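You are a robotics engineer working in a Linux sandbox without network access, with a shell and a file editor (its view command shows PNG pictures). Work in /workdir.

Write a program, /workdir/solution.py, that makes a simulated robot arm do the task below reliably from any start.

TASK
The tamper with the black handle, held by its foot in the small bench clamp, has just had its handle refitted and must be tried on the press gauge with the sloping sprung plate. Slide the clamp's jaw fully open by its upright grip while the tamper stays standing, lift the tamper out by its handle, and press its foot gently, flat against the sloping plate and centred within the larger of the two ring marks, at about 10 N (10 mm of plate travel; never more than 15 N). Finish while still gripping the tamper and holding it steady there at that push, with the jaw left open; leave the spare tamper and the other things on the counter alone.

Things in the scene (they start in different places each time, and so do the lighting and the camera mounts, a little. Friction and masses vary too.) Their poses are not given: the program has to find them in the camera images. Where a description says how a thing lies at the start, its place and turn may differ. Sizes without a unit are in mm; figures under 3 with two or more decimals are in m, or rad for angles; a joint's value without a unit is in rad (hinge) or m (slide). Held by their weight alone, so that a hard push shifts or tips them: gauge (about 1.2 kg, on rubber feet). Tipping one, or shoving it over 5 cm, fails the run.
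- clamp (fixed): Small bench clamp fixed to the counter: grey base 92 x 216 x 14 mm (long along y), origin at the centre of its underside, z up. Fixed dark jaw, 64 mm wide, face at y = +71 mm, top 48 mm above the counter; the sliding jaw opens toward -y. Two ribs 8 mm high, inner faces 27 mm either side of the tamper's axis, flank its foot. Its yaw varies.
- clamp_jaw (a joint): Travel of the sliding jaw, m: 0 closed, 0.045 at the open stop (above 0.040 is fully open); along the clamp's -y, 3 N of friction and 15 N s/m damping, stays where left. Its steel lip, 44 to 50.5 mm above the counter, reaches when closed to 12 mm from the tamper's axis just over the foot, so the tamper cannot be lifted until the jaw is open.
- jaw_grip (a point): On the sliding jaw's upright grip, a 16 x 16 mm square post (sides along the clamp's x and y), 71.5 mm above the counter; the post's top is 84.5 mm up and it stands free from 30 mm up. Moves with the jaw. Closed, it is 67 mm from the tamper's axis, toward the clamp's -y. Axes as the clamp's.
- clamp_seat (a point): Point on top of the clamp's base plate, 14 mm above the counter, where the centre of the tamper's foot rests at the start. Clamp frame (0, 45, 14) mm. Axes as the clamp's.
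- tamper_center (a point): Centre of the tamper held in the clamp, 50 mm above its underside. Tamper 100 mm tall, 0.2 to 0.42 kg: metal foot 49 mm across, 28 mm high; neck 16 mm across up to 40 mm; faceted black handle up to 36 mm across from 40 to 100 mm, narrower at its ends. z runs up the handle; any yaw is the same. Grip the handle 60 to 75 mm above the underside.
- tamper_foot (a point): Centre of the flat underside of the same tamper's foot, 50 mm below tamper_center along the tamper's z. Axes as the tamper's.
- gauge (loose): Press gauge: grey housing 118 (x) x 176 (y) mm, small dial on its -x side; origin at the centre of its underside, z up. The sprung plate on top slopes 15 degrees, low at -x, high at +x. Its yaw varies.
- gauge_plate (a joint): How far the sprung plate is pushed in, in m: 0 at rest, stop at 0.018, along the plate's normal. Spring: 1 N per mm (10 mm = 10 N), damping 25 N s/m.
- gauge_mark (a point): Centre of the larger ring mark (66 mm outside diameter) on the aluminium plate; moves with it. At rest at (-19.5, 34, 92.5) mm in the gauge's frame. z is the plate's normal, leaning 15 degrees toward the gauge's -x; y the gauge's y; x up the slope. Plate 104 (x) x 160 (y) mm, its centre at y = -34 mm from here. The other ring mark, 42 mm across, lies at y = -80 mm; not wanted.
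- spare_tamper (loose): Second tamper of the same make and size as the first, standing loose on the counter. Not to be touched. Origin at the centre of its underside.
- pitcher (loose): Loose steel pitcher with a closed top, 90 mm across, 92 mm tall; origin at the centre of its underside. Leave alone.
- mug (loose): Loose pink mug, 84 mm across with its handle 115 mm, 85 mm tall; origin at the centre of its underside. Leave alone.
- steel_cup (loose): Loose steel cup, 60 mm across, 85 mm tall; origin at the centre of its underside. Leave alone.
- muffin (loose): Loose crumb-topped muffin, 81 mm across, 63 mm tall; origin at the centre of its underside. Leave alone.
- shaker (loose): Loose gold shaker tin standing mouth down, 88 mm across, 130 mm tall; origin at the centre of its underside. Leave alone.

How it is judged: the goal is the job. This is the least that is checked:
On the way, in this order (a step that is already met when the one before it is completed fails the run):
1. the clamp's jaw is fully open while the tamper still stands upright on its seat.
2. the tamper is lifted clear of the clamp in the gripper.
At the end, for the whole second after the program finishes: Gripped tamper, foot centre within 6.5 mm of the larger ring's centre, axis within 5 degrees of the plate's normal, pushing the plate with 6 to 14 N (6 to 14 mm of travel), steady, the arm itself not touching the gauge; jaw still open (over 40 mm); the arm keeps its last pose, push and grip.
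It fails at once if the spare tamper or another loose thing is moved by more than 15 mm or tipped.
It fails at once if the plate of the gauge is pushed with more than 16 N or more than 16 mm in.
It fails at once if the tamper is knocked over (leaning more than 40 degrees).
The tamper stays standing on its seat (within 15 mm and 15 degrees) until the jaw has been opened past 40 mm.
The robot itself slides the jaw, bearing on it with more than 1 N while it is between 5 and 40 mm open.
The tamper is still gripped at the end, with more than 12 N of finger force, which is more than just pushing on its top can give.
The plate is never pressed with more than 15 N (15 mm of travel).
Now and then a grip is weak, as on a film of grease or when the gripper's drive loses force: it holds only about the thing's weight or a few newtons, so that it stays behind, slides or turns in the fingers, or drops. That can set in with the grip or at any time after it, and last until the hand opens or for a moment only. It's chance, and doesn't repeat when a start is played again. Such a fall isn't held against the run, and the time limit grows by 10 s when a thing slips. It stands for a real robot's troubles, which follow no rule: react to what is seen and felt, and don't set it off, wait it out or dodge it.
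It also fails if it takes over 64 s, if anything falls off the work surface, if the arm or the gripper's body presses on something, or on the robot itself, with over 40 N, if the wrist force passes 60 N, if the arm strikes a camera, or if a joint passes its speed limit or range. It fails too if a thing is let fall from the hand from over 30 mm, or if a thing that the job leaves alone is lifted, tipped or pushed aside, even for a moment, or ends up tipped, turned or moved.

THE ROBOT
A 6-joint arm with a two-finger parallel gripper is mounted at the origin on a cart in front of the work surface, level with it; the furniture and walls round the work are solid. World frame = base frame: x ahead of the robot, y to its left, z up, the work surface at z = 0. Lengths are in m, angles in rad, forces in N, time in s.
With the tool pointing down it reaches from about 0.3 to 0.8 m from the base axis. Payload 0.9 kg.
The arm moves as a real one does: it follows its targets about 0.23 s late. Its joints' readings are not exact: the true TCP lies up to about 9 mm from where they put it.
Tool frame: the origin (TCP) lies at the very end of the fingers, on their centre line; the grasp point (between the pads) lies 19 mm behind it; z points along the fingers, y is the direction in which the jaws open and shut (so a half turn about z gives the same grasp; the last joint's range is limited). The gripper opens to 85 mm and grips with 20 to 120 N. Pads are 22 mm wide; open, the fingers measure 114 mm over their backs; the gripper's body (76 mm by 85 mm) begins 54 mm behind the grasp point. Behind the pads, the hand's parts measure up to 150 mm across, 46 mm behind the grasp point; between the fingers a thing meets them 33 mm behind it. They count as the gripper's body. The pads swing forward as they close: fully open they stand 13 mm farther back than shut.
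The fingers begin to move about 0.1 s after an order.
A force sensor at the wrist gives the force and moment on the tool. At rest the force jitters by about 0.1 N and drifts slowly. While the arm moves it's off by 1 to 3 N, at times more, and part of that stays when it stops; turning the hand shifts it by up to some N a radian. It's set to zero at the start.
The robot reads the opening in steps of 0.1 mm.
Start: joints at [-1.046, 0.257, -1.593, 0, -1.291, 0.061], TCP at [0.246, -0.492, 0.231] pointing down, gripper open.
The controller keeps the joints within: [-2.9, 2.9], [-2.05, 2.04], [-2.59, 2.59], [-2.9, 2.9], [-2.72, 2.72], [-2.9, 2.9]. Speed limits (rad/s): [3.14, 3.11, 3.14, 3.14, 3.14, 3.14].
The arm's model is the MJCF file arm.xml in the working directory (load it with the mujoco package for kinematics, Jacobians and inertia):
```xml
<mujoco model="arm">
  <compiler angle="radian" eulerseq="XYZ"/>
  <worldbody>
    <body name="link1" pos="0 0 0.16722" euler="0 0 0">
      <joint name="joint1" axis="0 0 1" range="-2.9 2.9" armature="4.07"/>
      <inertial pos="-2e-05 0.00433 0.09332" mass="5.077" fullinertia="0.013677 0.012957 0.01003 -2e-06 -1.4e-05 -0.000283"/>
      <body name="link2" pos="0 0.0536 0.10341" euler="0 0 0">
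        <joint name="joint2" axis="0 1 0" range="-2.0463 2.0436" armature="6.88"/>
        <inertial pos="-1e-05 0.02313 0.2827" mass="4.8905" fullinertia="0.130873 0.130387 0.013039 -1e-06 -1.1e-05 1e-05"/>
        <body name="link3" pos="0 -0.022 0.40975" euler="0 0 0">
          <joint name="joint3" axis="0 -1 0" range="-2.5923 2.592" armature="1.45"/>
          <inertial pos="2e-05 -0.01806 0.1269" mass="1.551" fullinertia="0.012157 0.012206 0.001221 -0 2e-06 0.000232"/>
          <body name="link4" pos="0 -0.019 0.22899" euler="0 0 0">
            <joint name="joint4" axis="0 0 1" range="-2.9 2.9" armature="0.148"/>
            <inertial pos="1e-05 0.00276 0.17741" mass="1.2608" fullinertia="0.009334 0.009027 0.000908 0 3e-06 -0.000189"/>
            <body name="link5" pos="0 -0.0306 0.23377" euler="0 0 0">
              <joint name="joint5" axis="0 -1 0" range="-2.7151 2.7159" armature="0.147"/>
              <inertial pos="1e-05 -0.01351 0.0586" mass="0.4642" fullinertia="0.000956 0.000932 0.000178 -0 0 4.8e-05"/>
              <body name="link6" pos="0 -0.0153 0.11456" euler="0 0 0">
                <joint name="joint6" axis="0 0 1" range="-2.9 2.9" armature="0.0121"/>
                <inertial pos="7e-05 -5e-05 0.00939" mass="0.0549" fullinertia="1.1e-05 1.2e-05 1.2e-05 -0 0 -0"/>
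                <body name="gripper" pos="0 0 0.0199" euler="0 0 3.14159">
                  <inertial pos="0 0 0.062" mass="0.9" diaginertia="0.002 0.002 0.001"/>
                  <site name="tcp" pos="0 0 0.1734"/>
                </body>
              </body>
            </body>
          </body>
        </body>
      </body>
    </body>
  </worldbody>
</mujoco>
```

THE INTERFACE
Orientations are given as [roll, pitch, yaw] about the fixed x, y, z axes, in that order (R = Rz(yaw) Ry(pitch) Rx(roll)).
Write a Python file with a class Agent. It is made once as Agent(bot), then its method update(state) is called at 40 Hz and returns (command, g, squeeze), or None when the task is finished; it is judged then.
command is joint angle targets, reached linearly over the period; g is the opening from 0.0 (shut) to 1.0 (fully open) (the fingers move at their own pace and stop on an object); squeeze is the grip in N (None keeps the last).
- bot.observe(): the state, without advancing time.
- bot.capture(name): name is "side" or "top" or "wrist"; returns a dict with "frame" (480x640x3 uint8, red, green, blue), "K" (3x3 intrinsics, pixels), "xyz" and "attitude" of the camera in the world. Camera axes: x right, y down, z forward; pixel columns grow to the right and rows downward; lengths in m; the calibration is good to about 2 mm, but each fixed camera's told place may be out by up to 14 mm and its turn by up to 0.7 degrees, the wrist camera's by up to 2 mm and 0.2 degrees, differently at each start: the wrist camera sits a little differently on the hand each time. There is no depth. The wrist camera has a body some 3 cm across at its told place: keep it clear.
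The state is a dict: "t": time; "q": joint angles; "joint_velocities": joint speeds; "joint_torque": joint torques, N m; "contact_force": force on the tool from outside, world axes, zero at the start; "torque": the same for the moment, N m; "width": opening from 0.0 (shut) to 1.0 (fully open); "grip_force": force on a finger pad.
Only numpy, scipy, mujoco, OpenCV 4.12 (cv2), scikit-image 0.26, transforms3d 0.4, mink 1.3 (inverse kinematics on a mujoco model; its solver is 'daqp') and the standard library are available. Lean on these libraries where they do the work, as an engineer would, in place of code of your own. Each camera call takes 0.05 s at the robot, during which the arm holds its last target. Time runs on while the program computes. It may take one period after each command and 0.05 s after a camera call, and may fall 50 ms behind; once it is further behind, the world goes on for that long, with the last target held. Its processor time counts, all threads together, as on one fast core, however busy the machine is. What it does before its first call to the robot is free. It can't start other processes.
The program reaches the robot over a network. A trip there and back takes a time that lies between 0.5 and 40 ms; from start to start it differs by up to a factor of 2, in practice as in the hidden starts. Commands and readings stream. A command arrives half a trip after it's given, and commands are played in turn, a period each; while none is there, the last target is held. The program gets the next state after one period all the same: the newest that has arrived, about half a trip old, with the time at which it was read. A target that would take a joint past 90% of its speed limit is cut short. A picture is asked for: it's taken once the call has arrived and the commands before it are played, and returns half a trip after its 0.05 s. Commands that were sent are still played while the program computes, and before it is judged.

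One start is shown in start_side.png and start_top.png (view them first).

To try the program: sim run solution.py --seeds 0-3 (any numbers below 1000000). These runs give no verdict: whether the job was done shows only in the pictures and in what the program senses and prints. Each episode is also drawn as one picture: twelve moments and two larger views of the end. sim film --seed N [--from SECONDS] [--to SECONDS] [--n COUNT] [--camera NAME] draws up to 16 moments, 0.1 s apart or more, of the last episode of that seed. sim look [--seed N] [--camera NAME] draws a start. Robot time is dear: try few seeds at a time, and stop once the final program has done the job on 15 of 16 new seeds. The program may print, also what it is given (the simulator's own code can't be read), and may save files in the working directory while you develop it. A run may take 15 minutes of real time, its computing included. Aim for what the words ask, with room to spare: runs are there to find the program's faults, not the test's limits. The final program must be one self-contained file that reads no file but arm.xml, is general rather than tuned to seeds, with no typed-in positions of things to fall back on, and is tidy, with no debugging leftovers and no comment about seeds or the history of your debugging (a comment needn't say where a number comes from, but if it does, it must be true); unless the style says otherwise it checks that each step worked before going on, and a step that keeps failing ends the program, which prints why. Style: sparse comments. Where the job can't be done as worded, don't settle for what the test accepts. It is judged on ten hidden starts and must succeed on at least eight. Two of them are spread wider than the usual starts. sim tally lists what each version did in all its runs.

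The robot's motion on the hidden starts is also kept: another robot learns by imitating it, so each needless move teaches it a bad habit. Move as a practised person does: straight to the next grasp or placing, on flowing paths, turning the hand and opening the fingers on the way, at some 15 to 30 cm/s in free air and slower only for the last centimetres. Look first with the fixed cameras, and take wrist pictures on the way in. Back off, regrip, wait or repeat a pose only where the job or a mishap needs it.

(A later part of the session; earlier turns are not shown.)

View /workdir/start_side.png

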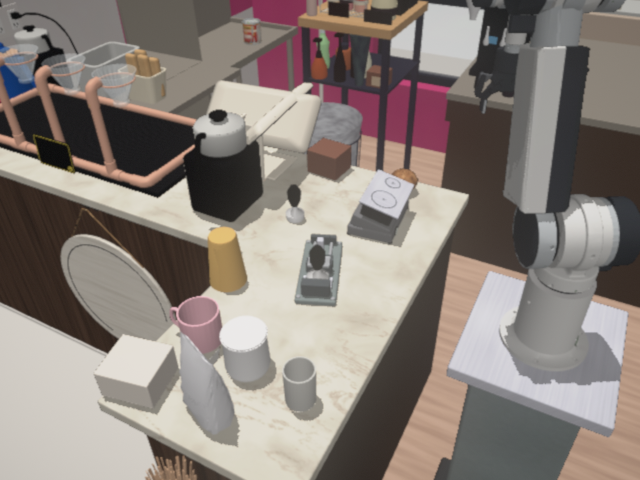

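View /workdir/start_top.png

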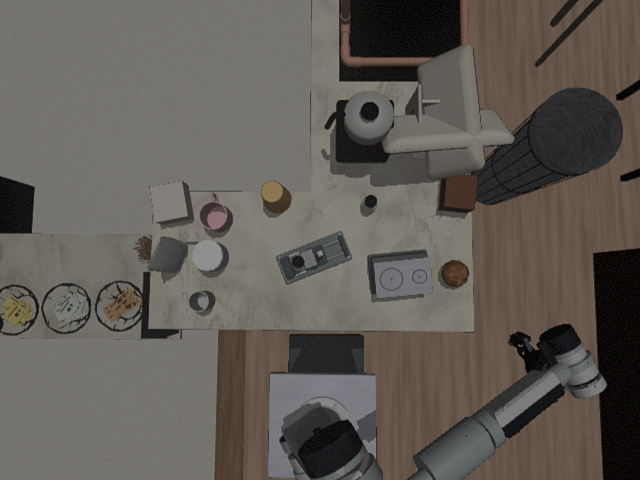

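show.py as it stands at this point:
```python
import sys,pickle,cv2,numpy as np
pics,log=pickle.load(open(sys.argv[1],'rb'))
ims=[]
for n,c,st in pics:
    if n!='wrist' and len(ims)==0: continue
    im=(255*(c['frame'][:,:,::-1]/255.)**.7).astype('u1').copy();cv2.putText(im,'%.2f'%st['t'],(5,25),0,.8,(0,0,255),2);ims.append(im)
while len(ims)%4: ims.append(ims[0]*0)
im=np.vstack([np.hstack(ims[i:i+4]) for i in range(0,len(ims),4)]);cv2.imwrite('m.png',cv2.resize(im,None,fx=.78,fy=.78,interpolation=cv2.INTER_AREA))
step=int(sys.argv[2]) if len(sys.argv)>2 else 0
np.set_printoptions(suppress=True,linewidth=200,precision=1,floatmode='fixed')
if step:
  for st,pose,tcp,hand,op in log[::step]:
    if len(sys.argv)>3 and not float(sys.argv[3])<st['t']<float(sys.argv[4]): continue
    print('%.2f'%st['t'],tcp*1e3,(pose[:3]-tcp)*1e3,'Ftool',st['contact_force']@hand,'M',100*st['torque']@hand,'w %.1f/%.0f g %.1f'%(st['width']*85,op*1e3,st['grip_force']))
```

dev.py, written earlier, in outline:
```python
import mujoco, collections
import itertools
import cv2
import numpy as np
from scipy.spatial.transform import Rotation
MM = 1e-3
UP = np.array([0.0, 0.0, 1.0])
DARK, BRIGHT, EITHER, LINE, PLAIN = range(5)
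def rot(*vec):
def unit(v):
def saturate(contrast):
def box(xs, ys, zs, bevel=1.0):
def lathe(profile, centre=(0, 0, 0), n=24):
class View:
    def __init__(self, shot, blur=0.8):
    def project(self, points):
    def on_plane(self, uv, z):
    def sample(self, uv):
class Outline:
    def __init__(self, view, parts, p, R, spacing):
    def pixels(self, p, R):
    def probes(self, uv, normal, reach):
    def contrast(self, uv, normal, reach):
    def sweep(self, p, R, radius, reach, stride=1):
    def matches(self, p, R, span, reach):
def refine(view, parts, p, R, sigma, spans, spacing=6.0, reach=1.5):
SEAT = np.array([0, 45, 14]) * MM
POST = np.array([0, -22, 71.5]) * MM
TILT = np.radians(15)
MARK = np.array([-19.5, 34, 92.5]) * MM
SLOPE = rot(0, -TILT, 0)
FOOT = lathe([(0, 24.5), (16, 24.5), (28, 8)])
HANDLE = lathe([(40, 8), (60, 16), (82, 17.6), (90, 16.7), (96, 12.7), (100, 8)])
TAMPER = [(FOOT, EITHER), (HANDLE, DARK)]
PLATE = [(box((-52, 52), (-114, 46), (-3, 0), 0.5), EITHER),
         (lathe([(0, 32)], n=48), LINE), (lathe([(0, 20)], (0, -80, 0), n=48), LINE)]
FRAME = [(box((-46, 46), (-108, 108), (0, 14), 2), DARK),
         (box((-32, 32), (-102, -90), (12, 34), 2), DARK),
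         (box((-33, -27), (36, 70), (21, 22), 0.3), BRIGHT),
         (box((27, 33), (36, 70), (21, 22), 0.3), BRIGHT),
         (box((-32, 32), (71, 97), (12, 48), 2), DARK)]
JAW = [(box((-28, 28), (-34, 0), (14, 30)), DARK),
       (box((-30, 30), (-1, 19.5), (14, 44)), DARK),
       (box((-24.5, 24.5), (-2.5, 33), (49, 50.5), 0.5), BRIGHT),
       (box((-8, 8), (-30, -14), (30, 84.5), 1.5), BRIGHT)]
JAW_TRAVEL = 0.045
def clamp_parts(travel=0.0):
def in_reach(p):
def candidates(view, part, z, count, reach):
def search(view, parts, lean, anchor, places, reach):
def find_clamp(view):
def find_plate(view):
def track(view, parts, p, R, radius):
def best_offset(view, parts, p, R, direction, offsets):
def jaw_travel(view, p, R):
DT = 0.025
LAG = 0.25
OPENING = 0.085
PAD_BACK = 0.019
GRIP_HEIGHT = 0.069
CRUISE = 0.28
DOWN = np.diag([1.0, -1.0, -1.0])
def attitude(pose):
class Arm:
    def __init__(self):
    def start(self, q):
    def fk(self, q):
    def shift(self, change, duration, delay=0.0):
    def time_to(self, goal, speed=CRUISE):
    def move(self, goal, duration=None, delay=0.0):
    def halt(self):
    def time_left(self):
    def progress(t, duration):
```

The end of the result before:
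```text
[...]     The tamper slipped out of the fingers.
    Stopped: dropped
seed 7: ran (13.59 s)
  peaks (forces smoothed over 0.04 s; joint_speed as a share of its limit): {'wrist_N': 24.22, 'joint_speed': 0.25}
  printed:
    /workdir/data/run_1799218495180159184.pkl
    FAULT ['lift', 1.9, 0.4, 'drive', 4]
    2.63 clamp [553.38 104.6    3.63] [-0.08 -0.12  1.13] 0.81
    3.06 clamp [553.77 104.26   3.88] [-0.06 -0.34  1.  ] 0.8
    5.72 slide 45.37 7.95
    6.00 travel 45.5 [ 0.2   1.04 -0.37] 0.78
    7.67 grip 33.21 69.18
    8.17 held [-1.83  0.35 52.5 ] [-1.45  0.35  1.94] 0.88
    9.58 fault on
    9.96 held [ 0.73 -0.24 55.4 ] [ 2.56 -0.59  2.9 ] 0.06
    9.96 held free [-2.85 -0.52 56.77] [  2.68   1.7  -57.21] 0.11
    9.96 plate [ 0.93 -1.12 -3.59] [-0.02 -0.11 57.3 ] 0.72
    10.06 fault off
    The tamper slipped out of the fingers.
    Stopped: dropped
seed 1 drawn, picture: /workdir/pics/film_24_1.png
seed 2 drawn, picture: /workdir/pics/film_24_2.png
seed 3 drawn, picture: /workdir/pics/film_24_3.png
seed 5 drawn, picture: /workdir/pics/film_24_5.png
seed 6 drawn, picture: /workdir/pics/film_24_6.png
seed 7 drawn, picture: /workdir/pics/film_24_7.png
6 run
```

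```bash
cd /workdir; python - <<'E'
import pickle,cv2,numpy as np
g=lambda a:(255*(a/255.)**.7).astype(np.uint8)[:,:,::-1]
rows=[]
for n in ('1799218465945777149','1799218466258866611','1799218492470153370','1799218495180159184'):
    pics,log=pickle.load(open('data/run_%s.pkl'%n,'rb'))
    rows.append(np.hstack([g(pics[-4][1]['frame']),g(pics[-3][1]['frame']),cv2.resize(g(pics[-2][1]['frame'][120:360,170:490]),None,fx=2,fy=2)]))
cv2.imwrite('m2.png',np.vstack(rows))
E
python show.py data/run_1799218466076463106.pkl 4 11.3 15
```

View /workdir/m2.png

View /workdir/m.png

```text
11.37 [459.9 114.9 192.1] [ 5.9 59.7 -2.8] Ftool [-0.2  2.5  0.6] M [-28.1  -1.7   3.2] w 33.2/0 g 69.6
11.47 [462.2 138.7 191.9] [ 4.0 39.6 -2.6] Ftool [0.5 2.6 3.1] M [-28.0  -7.4   4.0] w 33.2/0 g 69.6
11.64 [464.0 164.9 191.6] [ 2.7 14.0 -4.0] Ftool [1.0 3.7 1.4] M [-32.3  -6.6   4.8] w 33.2/0 g 69.6
11.74 [465.1 171.4 191.2] [  3.6   9.6 -12.2] Ftool [0.9 3.0 1.3] M [-31.2  -3.3   4.9] w 33.2/0 g 69.6
11.84 [466.4 175.2 188.7] [  4.8   8.6 -20.6] Ftool [1.7 3.5 0.4] M [-33.1   1.4   4.1] w 33.2/0 g 69.6
11.94 [468.8 178.7 183.4] [  3.5   6.4 -20.2] Ftool [1.5 3.0 1.1] M [-31.5   1.2   4.1] w 33.2/0 g 69.6
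12.12 [472.2 183.3 171.6] [ 0.4  1.8 -9.8] Ftool [0.2 3.3 2.5] M [-31.8  -1.2   4.4] w 33.2/0 g 69.6
12.22 [472.3 184.1 167.0] [ 1.1  0.8 -8.7] Ftool [0.5 3.2 1.3] M [-33.1  -0.2   4.8] w 33.2/0 g 69.6
12.32 [472.8 184.7 164.1] [  1.5   0.1 -10.2] Ftool [1.2 3.5 1.7] M [-31.2   0.2   4.8] w 33.2/0 g 69.6
12.42 [473.3 185.1 160.9] [  1.8  -0.4 -10.5] Ftool [1.2 3.6 0.5] M [-31.8   1.2   4.9] w 33.2/0 g 69.6
12.52 [473.7 185.6 157.0] [ 2.2 -0.9 -9.6] Ftool [0.6 3.7 0.1] M [-31.9   1.8   5.1] w 33.2/0 g 69.6
12.62 [474.2 186.1 153.3] [ 2.5 -1.5 -8.8] Ftool [0.6 3.2 1.2] M [-31.9   1.1   4.8] w 33.2/0 g 69.6
12.72 [474.8 186.2 150.0] [ 2.5 -1.7 -8.0] Ftool [1.4 3.9 0.8] M [-32.2   0.2   4.7] w 33.2/0 g 69.7
12.82 [475.8 185.7 146.9] [ 2.0 -1.2 -6.4] Ftool [0.7 3.2 1.7] M [-31.5   0.6   4.8] w 33.2/0 g 69.7
12.92 [476.6 185.2 144.4] [ 1.4 -0.8 -4.8] Ftool [ 0.6  3.5 -0.8] M [-39.6  -5.4   4.1] w 33.2/0 g 69.8
13.02 [477.3 185.0 142.6] [ 0.8 -0.5 -3.6] Ftool [ 1.4  4.4 -2.6] M [-46.2  -5.9   3.2] w 33.2/0 g 69.9
13.12 [477.8 184.8 141.3] [ 0.7 -0.4 -3.5] Ftool [ 0.3  4.6 -3.8] M [-50.5  -8.0   3.4] w 33.4/0 g 70.0
13.22 [478.2 184.8 140.2] [ 0.6 -0.4 -3.2] Ftool [ 0.7  4.5 -5.2] M [-55.1  -9.7   3.5] w 33.4/0 g 70.1
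13.32 [478.5 184.7 139.2] [ 0.4 -0.3 -2.8] Ftool [-0.2  4.9 -5.9] M [-58.3 -11.3   3.2] w 33.4/0 g 70.3
13.42 [478.7 184.7 138.2] [ 0.3 -0.3 -2.3] Ftool [ 0.5  5.2 -6.9] M [-58.9 -12.5   2.7] w 33.4/0 g 70.4
13.52 [478.9 184.6 137.4] [ 0.1 -0.3 -1.8] Ftool [-0.1  5.2 -7.8] M [-59.9 -13.8   3.6] w 33.4/0 g 70.5
13.62 [479.1 184.6 136.9] [ 0.0 -0.3 -1.4] Ftool [ 0.3  5.6 -7.8] M [-63.4 -14.1   3.8] w 33.4/0 g 70.5
13.72 [479.2 184.6 136.5] [-0.0 -0.3 -1.2] Ftool [ 0.3  5.9 -8.2] M [-65.0 -14.1   2.9] w 33.4/0 g 70.5
13.82 [479.3 184.6 136.3] [-0.0 -0.3 -1.1] Ftool [ 0.2  5.4 -8.1] M [-67.0 -13.6   2.7] w 33.4/0 g 70.5
13.92 [479.3 184.6 136.1] [-0.1 -0.3 -1.1] Ftool [-0.1  5.9 -8.6] M [-68.4 -13.8   3.3] w 33.4/0 g 70.5
14.02 [479.4 184.6 135.9] [-0.1 -0.3 -1.1] Ftool [ 0.2  5.9 -8.5] M [-69.6 -12.4   3.1] w 33.4/0 g 70.5
14.20 [479.5 184.6 135.6] [-0.1 -0.3 -0.8] Ftool [ 0.0  5.7 -9.2] M [-71.0 -12.3   2.6] w 33.4/0 g 70.5
14.30 [479.5 184.6 135.5] [-0.2 -0.3 -0.7] Ftool [ 0.1  5.9 -9.2] M [-72.1 -11.3   3.4] w 33.4/0 g 70.6
14.40 [479.5 184.6 135.4] [-0.2 -0.3 -0.6] Ftool [ 0.1  6.1 -9.4] M [-72.6 -11.8   3.4] w 33.4/0 g 70.6
```

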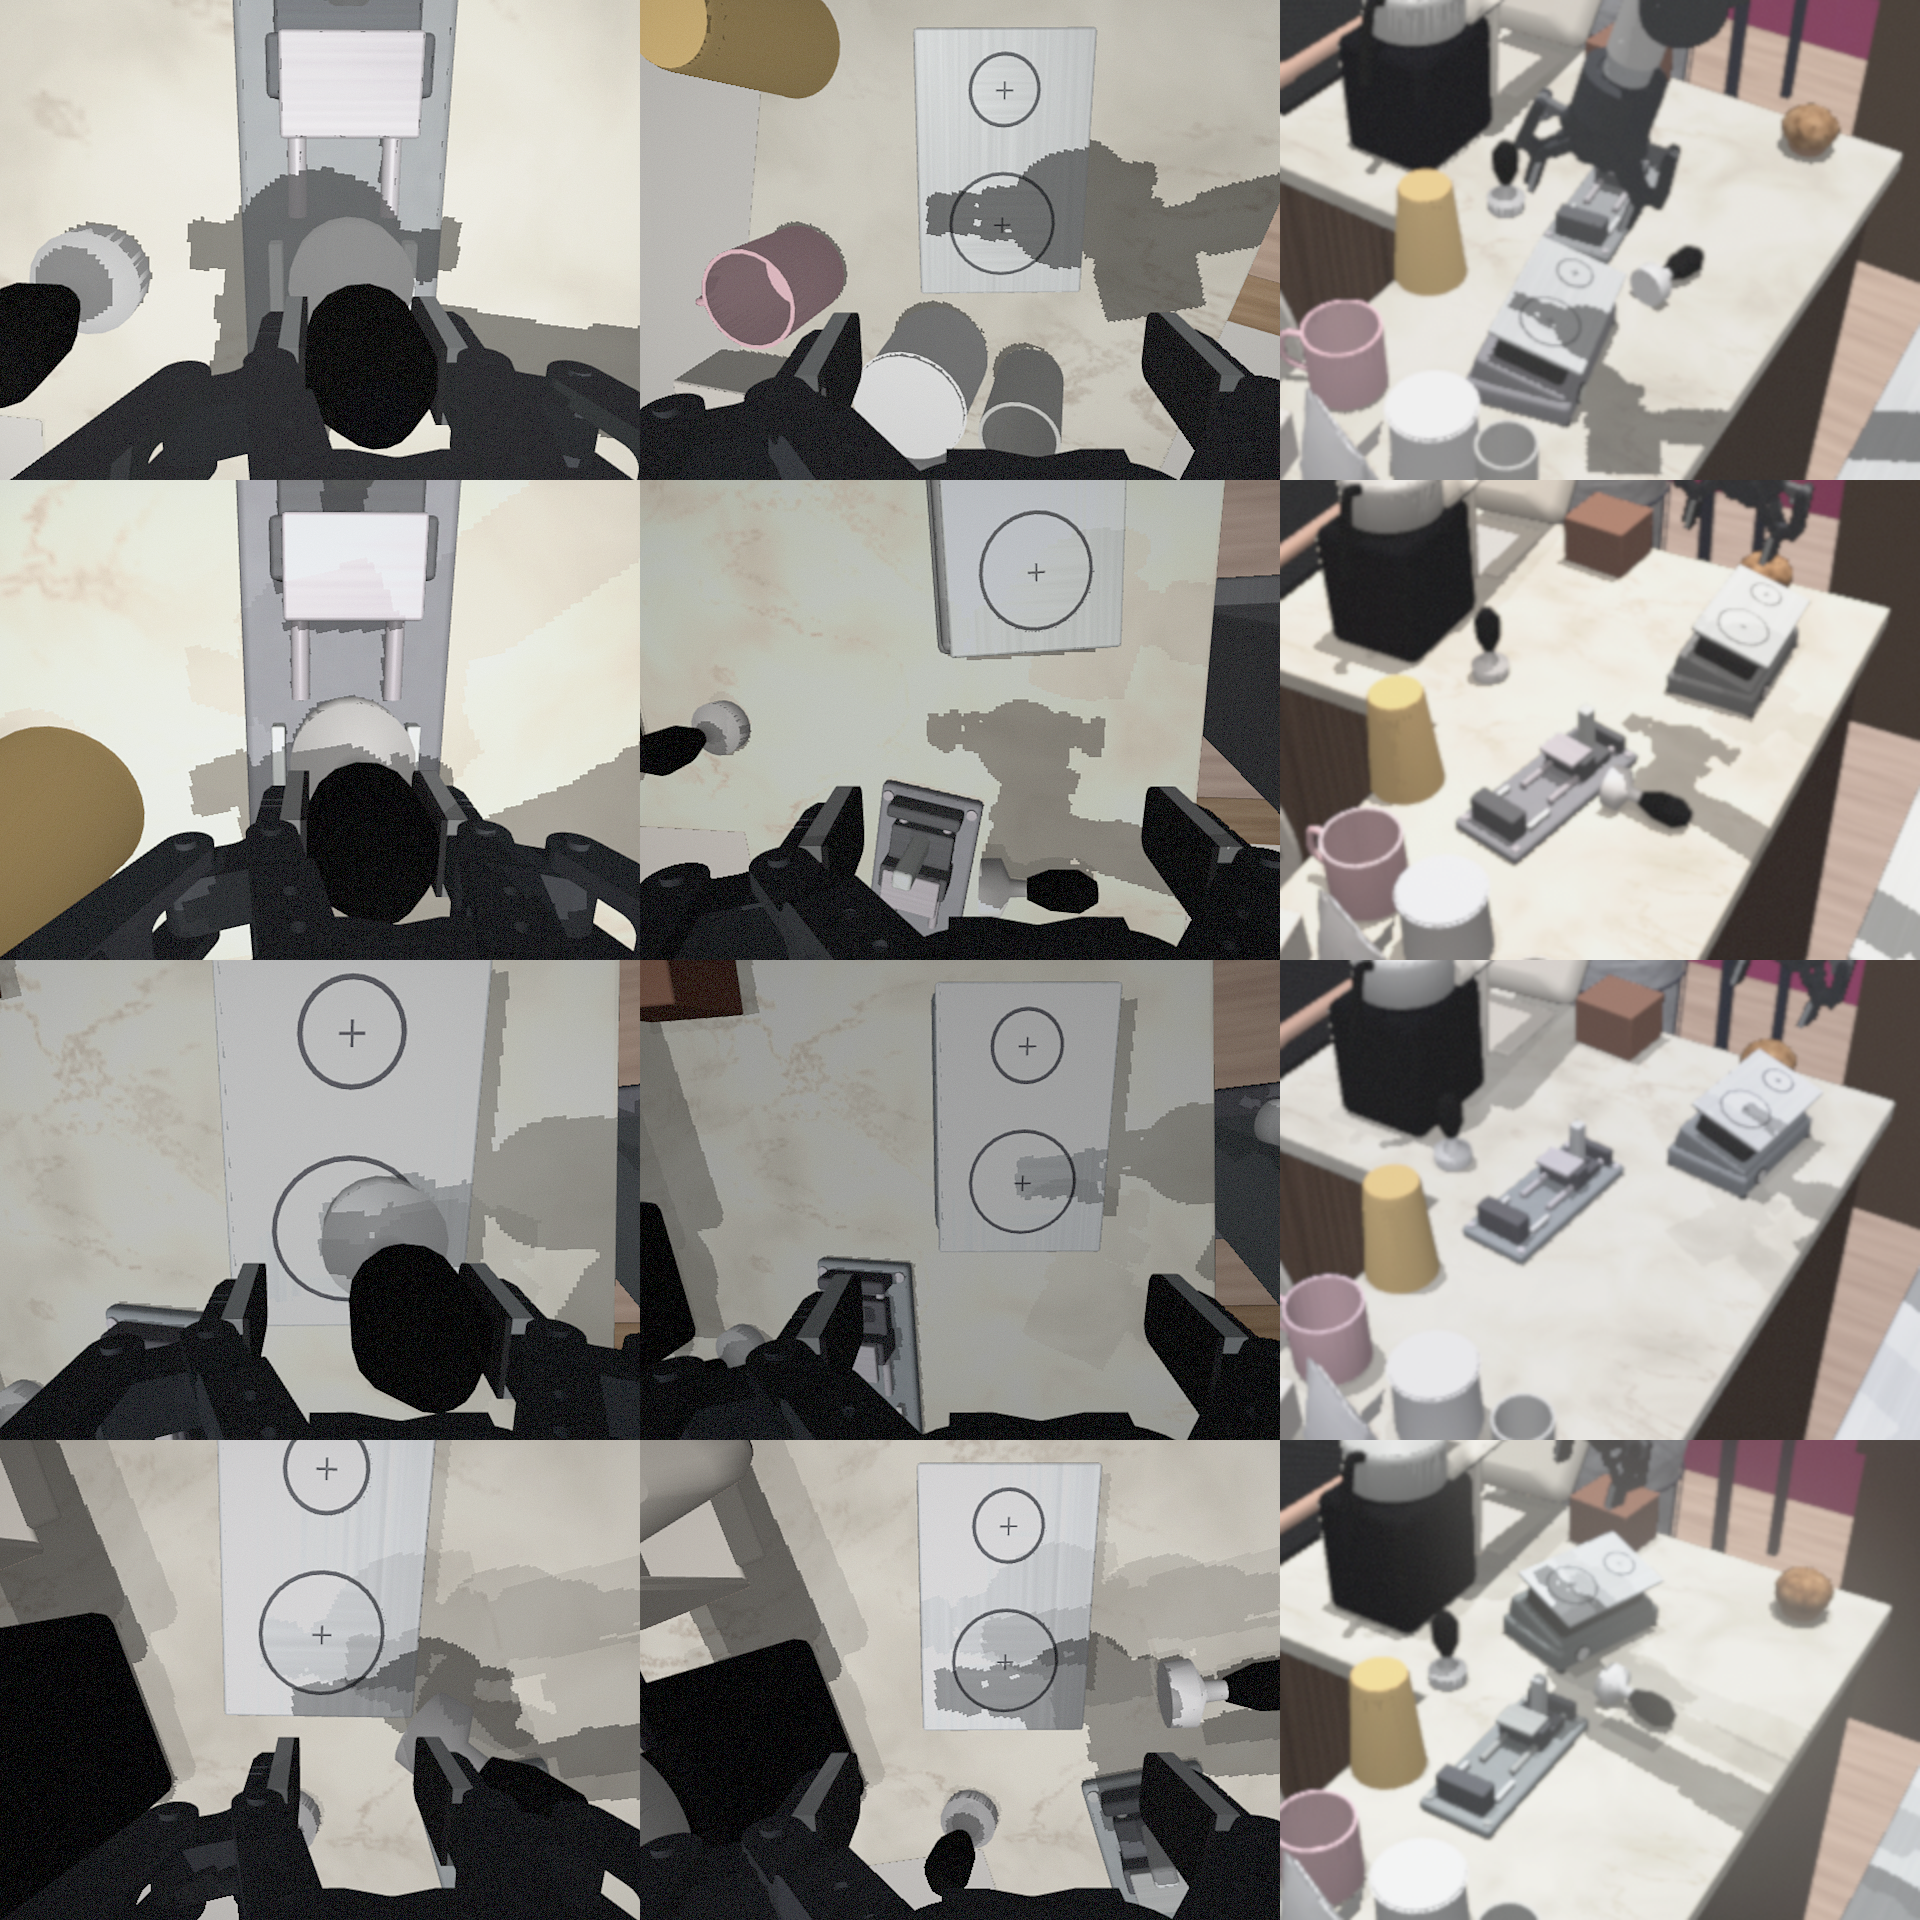

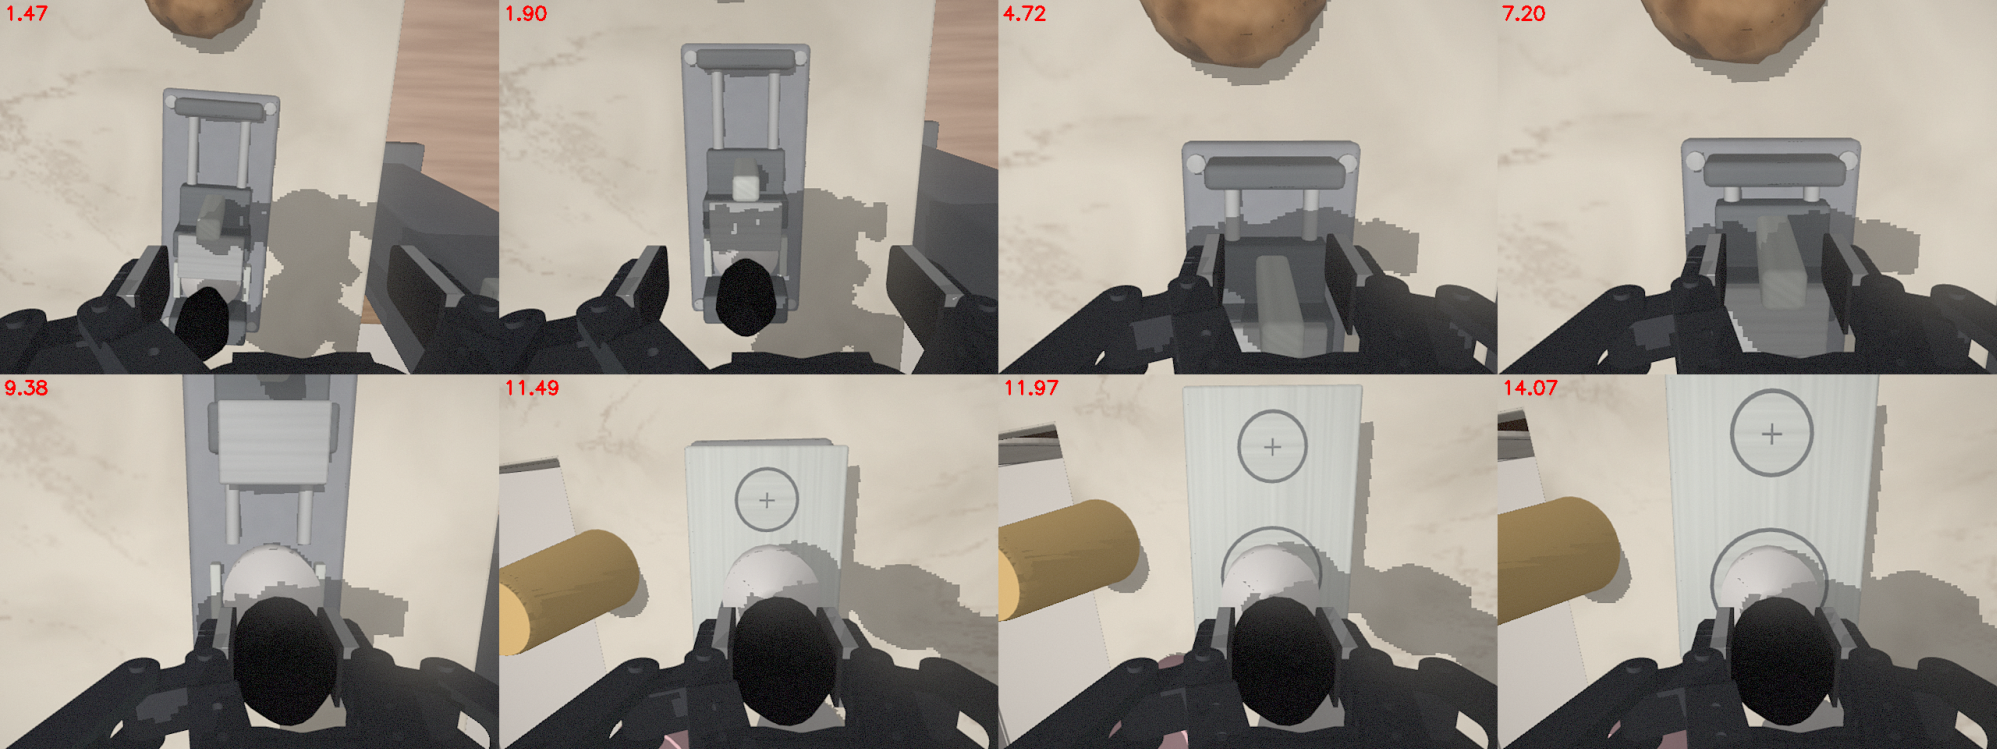

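```bash
cd /workdir; cat > ringt.py <<'E'
from dev import *
import glob
for f in sorted(glob.glob('data/run_*'))[1:15]:
    pics,log=pickle.load(open(f,'rb'))
    top=View(pics[0][1],.5);c=find_clamp(top);g=find_plate(top)
    class B:
        def capture(s,n): return s.c
    a=_Agent(B());a.width=.085;a.bot.c=pics[2][1];cl=track(a.look(),clamp_parts(),c[0],c[1],70)
    a.width=.033;out=[]
    for r1,r2 in ((32,20),):
      p,R=g[0]+cl[0]-c[0],g[1]
      for k,(n,cap,st) in enumerate([x for x in pics if x[0]=='wrist' and abs(x[2]['width']*85-33.3)<1][1:]):
        a.bot.c=cap;v=a.look()
        foot=[(pts@DOWN+[0,0,.052])@v.hand.T+v.tcp for pts,_ in TAMPER]
        parts=[(lathe([(0,r1)],n=48),LINE),(lathe([(0,r2)],(0,-80,0),n=48),LINE)]+[((x-p)@R,PLAIN) for x in foot]
        o=Outline(v,parts,p,R,8.);sc=o.sweep(p,R,44,3.,2);row,col=np.unravel_index(sc.argmax(),sc.shape);ce=p+R@o.points.mean(0)
        p2=p+v.on_plane(v.project(ce)+2*np.array([col,row])-44,ce[2])-ce
        p2,R2,q=refine(v,parts,p2,R,(.02,.02,.01,.003,.003,.05),(8,4,2),4.,2.5)
        o=Outline(v,parts,p2,R2,4.);uv,nn,gap,w=o.matches(p2,R2,3,2.5)
        out.append('%s q%.2f g%.2f/%.2f'%(((p2-p)@R*1e3).round(1),q,np.median(gap[o.part==0]) if (o.part==0).any() else 9,np.median(gap[o.part==1])if (o.part==1).any() else 9));p,R=p2,R2
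    print(*out,sep=' | ')
E
python ringt.py
```

```text
Traceback (most recent call last):
  File "/workdir/ringt.py", line 8, in <module>
    a=_Agent(B());a.width=.085;a.bot.c=pics[2][1];cl=track(a.look(),clamp_parts(),c[0],c[1],70)
      ^^^^^^
NameError: name '_Agent' is not defined. Did you mean: 'Agent'?
```

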